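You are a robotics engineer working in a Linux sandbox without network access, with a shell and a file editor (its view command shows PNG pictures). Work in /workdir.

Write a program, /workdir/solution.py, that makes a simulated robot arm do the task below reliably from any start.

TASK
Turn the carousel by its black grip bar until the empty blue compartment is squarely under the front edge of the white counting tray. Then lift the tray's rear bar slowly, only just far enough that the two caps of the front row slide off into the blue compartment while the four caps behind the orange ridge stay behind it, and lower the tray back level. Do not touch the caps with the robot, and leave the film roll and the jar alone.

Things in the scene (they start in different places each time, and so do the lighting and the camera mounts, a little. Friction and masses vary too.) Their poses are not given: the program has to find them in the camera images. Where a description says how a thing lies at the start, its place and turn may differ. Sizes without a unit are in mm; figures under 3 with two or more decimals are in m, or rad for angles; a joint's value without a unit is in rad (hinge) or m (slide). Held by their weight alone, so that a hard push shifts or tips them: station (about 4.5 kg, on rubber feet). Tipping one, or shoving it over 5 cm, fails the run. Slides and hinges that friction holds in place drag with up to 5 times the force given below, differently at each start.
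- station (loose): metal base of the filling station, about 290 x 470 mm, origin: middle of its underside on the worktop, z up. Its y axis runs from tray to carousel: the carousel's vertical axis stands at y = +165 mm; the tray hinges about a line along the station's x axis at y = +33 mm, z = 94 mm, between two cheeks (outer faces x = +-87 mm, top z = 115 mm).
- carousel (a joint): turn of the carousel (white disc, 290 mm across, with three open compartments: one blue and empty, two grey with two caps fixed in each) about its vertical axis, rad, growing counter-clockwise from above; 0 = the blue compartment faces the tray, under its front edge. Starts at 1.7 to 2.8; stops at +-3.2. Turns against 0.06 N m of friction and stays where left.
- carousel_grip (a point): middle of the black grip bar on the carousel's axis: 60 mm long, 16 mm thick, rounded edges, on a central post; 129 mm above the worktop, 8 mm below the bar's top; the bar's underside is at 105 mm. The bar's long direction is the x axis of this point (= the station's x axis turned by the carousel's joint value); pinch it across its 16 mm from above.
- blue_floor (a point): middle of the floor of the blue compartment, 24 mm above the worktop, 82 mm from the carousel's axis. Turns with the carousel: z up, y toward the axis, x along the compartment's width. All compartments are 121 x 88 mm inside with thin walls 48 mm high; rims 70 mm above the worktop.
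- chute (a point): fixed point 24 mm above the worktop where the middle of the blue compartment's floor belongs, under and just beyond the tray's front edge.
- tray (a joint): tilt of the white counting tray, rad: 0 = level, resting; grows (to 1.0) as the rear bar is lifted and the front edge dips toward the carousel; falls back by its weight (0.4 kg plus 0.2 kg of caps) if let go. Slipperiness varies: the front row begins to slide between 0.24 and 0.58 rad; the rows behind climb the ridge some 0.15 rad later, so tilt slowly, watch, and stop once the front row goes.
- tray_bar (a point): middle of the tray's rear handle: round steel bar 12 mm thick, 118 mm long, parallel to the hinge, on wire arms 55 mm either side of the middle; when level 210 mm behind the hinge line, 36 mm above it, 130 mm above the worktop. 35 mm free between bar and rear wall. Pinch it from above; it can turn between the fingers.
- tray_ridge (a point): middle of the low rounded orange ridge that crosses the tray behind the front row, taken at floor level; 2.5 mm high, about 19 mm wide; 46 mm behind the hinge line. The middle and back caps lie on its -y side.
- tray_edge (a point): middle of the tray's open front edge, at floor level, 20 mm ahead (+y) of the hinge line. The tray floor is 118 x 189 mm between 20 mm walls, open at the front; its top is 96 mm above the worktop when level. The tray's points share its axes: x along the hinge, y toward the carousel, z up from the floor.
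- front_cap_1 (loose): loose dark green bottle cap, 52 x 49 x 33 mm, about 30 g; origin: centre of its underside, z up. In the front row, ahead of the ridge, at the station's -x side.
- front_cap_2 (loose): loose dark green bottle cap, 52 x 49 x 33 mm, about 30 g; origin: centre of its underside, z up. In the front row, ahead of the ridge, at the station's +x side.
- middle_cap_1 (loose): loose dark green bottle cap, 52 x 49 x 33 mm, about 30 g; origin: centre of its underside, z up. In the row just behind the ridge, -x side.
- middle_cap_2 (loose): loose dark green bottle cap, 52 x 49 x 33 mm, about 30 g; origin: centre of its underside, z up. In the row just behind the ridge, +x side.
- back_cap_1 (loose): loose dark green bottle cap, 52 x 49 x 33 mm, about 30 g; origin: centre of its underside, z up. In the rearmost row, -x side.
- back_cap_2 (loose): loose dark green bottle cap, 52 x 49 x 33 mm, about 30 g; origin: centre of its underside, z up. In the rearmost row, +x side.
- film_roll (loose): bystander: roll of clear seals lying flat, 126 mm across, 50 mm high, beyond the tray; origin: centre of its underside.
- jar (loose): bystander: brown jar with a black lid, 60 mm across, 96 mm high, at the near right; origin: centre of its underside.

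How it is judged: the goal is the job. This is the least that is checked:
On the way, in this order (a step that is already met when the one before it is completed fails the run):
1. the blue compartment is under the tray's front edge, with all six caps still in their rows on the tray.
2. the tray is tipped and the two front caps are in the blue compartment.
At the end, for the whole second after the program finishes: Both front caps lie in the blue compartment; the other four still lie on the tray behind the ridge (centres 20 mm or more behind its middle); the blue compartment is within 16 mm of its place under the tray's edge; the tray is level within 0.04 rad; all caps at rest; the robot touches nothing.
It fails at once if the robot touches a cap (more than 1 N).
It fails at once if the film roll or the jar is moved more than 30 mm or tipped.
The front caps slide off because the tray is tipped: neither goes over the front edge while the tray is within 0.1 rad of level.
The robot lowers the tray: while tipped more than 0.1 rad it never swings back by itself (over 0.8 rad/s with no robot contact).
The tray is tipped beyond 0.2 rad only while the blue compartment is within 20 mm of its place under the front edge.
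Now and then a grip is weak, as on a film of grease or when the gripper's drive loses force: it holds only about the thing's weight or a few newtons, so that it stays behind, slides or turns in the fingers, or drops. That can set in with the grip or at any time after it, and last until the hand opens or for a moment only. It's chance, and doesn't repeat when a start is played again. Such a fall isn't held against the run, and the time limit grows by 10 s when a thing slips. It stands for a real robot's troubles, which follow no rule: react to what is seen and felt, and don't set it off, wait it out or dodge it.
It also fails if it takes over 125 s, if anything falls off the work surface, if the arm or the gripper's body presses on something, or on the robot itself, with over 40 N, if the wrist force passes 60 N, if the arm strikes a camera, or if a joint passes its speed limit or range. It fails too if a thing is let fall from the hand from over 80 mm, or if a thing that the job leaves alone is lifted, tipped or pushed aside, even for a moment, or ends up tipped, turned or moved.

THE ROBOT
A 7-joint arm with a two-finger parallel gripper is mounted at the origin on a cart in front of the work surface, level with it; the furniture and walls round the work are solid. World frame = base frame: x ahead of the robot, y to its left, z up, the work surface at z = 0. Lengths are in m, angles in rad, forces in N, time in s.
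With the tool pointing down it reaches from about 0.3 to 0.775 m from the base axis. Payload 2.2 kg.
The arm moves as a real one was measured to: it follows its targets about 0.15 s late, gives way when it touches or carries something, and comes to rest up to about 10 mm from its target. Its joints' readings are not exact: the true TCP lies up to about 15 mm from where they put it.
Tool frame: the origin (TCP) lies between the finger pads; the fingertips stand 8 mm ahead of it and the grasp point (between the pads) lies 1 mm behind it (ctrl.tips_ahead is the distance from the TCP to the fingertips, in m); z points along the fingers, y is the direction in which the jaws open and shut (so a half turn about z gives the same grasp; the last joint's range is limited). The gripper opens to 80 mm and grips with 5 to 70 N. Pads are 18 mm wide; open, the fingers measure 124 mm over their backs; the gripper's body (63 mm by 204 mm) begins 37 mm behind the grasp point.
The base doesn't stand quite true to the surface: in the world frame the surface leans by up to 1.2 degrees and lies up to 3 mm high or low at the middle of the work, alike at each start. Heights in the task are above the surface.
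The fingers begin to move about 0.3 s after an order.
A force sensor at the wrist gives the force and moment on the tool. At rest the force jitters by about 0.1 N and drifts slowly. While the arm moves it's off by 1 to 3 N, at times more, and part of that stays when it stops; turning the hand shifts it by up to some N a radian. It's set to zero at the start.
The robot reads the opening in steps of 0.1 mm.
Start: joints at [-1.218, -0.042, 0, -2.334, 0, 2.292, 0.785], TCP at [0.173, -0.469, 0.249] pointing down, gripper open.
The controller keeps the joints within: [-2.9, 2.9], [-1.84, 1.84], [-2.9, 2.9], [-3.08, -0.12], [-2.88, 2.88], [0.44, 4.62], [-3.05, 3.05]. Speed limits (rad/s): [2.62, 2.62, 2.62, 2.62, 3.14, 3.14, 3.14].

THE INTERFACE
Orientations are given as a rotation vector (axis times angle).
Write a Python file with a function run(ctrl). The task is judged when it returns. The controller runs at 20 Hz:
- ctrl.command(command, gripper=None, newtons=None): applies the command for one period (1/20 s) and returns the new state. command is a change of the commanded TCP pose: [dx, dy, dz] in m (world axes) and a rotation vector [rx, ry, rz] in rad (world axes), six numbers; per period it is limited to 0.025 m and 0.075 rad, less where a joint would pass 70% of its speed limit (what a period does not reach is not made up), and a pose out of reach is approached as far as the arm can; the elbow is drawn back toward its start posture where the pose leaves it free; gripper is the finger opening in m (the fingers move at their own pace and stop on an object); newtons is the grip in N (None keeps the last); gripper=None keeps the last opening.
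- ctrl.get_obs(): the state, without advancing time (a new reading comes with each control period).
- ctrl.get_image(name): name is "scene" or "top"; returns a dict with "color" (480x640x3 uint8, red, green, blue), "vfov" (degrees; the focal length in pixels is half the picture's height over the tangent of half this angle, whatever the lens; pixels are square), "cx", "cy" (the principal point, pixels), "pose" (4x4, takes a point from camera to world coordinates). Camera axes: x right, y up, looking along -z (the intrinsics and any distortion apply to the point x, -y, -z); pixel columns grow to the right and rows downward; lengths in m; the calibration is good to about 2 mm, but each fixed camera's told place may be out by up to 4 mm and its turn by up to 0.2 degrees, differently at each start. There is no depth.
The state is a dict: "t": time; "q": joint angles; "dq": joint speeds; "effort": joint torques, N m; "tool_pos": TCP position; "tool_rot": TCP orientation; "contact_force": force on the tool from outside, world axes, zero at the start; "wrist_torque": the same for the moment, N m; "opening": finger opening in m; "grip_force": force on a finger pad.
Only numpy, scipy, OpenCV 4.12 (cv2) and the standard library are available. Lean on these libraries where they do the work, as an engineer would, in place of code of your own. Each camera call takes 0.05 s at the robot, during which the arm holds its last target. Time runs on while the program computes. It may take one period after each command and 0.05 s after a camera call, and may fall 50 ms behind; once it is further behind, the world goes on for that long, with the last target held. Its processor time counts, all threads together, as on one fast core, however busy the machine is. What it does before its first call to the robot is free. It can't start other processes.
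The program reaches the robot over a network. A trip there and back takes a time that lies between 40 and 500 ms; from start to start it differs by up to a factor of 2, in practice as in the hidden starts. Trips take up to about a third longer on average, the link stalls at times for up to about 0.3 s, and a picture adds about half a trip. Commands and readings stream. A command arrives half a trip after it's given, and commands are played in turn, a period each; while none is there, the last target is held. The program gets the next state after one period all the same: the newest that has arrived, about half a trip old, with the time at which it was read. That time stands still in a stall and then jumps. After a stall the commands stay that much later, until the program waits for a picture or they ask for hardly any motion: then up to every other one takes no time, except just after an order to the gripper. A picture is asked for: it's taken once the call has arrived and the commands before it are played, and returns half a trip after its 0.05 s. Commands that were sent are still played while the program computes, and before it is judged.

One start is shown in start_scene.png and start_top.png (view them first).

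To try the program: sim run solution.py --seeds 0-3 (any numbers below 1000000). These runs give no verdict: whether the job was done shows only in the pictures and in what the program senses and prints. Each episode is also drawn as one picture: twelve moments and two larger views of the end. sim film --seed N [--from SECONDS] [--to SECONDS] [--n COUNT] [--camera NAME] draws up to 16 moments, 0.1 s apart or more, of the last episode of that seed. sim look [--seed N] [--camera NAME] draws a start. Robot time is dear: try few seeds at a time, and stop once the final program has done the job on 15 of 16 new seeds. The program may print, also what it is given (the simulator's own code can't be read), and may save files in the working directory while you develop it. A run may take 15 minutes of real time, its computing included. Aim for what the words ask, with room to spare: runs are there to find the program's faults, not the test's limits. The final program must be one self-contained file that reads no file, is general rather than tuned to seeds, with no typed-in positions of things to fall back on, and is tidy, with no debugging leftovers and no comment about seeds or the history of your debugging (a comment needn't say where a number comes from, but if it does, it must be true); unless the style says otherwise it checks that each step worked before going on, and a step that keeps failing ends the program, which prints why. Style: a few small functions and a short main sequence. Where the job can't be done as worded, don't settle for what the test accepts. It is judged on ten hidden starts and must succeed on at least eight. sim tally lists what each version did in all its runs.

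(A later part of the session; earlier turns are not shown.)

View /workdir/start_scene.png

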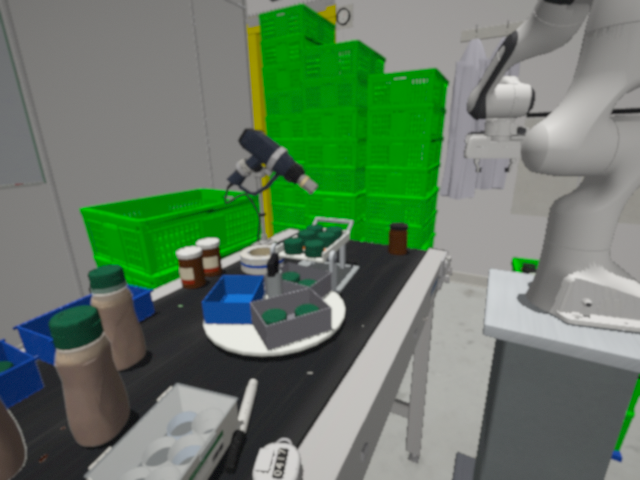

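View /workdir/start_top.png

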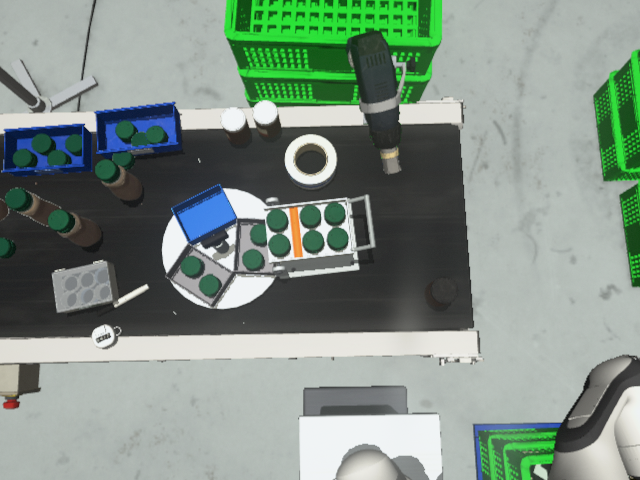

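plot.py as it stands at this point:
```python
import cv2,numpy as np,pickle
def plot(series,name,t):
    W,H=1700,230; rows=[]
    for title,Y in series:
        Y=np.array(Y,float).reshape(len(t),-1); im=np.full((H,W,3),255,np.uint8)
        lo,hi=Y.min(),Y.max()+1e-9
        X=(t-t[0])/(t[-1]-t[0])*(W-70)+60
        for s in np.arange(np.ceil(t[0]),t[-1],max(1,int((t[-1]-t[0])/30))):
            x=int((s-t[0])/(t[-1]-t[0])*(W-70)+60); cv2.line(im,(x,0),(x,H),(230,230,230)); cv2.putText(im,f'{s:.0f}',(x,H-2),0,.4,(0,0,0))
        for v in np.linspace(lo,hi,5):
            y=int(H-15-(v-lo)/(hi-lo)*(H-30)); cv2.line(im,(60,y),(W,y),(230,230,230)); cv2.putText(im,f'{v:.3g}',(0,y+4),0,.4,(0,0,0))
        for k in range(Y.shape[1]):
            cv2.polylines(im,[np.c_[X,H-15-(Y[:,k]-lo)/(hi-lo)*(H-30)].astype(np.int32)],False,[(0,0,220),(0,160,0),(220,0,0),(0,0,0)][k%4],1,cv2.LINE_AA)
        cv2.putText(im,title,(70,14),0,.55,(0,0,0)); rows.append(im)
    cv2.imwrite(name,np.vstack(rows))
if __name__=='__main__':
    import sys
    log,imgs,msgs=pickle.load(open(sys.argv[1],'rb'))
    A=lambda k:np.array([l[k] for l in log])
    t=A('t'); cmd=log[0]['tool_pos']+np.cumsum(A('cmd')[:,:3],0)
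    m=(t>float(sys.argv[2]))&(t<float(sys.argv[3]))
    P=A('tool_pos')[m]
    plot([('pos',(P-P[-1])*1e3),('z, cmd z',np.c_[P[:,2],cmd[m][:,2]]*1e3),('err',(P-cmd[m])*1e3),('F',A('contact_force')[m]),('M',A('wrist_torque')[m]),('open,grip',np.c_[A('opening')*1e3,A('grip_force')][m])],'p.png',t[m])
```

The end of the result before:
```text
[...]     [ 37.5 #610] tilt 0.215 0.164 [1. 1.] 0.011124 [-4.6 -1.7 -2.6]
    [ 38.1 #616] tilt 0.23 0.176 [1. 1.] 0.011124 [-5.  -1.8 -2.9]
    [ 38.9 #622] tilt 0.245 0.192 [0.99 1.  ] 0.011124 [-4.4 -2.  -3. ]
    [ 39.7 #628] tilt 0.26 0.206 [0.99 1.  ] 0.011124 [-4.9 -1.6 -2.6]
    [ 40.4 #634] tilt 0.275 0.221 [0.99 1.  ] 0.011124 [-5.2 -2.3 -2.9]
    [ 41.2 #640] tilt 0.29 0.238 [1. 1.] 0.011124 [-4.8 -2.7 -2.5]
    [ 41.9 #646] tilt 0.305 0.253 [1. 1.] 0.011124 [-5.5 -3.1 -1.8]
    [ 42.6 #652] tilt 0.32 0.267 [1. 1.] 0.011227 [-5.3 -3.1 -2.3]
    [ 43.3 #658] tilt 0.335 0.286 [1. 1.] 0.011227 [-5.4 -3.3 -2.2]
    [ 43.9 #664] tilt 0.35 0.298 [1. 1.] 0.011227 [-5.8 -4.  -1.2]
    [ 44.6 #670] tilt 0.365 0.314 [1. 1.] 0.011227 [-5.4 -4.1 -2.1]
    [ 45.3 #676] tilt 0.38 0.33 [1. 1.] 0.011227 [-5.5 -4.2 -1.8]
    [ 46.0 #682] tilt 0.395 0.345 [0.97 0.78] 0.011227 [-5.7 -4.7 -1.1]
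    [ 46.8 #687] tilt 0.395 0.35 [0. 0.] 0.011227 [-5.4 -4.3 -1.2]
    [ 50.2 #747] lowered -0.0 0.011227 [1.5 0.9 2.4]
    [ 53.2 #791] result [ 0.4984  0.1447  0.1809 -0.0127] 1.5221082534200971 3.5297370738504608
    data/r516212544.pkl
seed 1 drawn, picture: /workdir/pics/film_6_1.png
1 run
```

View /workdir/pics/film_6_1.png

```bash
cd /workdir; python3 plot.py data/r516212544.pkl 0 60
cat > strip.py <<'E'
import pickle,cv2,numpy as np,sys
log,imgs,msgs=pickle.load(open(sys.argv[1],'rb'))
L=[]
for _,t,n,im in imgs[-int(sys.argv[2]):][:12]:
    c=cv2.resize(im['color'][165:335,150:420,::-1],None,fx=2.2,fy=2.2,interpolation=cv2.INTER_CUBIC); cv2.putText(c,f'{t:.1f}',(5,20),0,.7,(0,255,255),2); L.append(c)
L+= [L[0]*0]*(-len(L)%3)
cv2.imwrite('/workdir/t.png',np.vstack([np.hstack(L[i:i+3]) for i in range(0,len(L),3)]))
E
python3 strip.py data/r516212544.pkl 9
```

View /workdir/p.png

View /workdir/t.png

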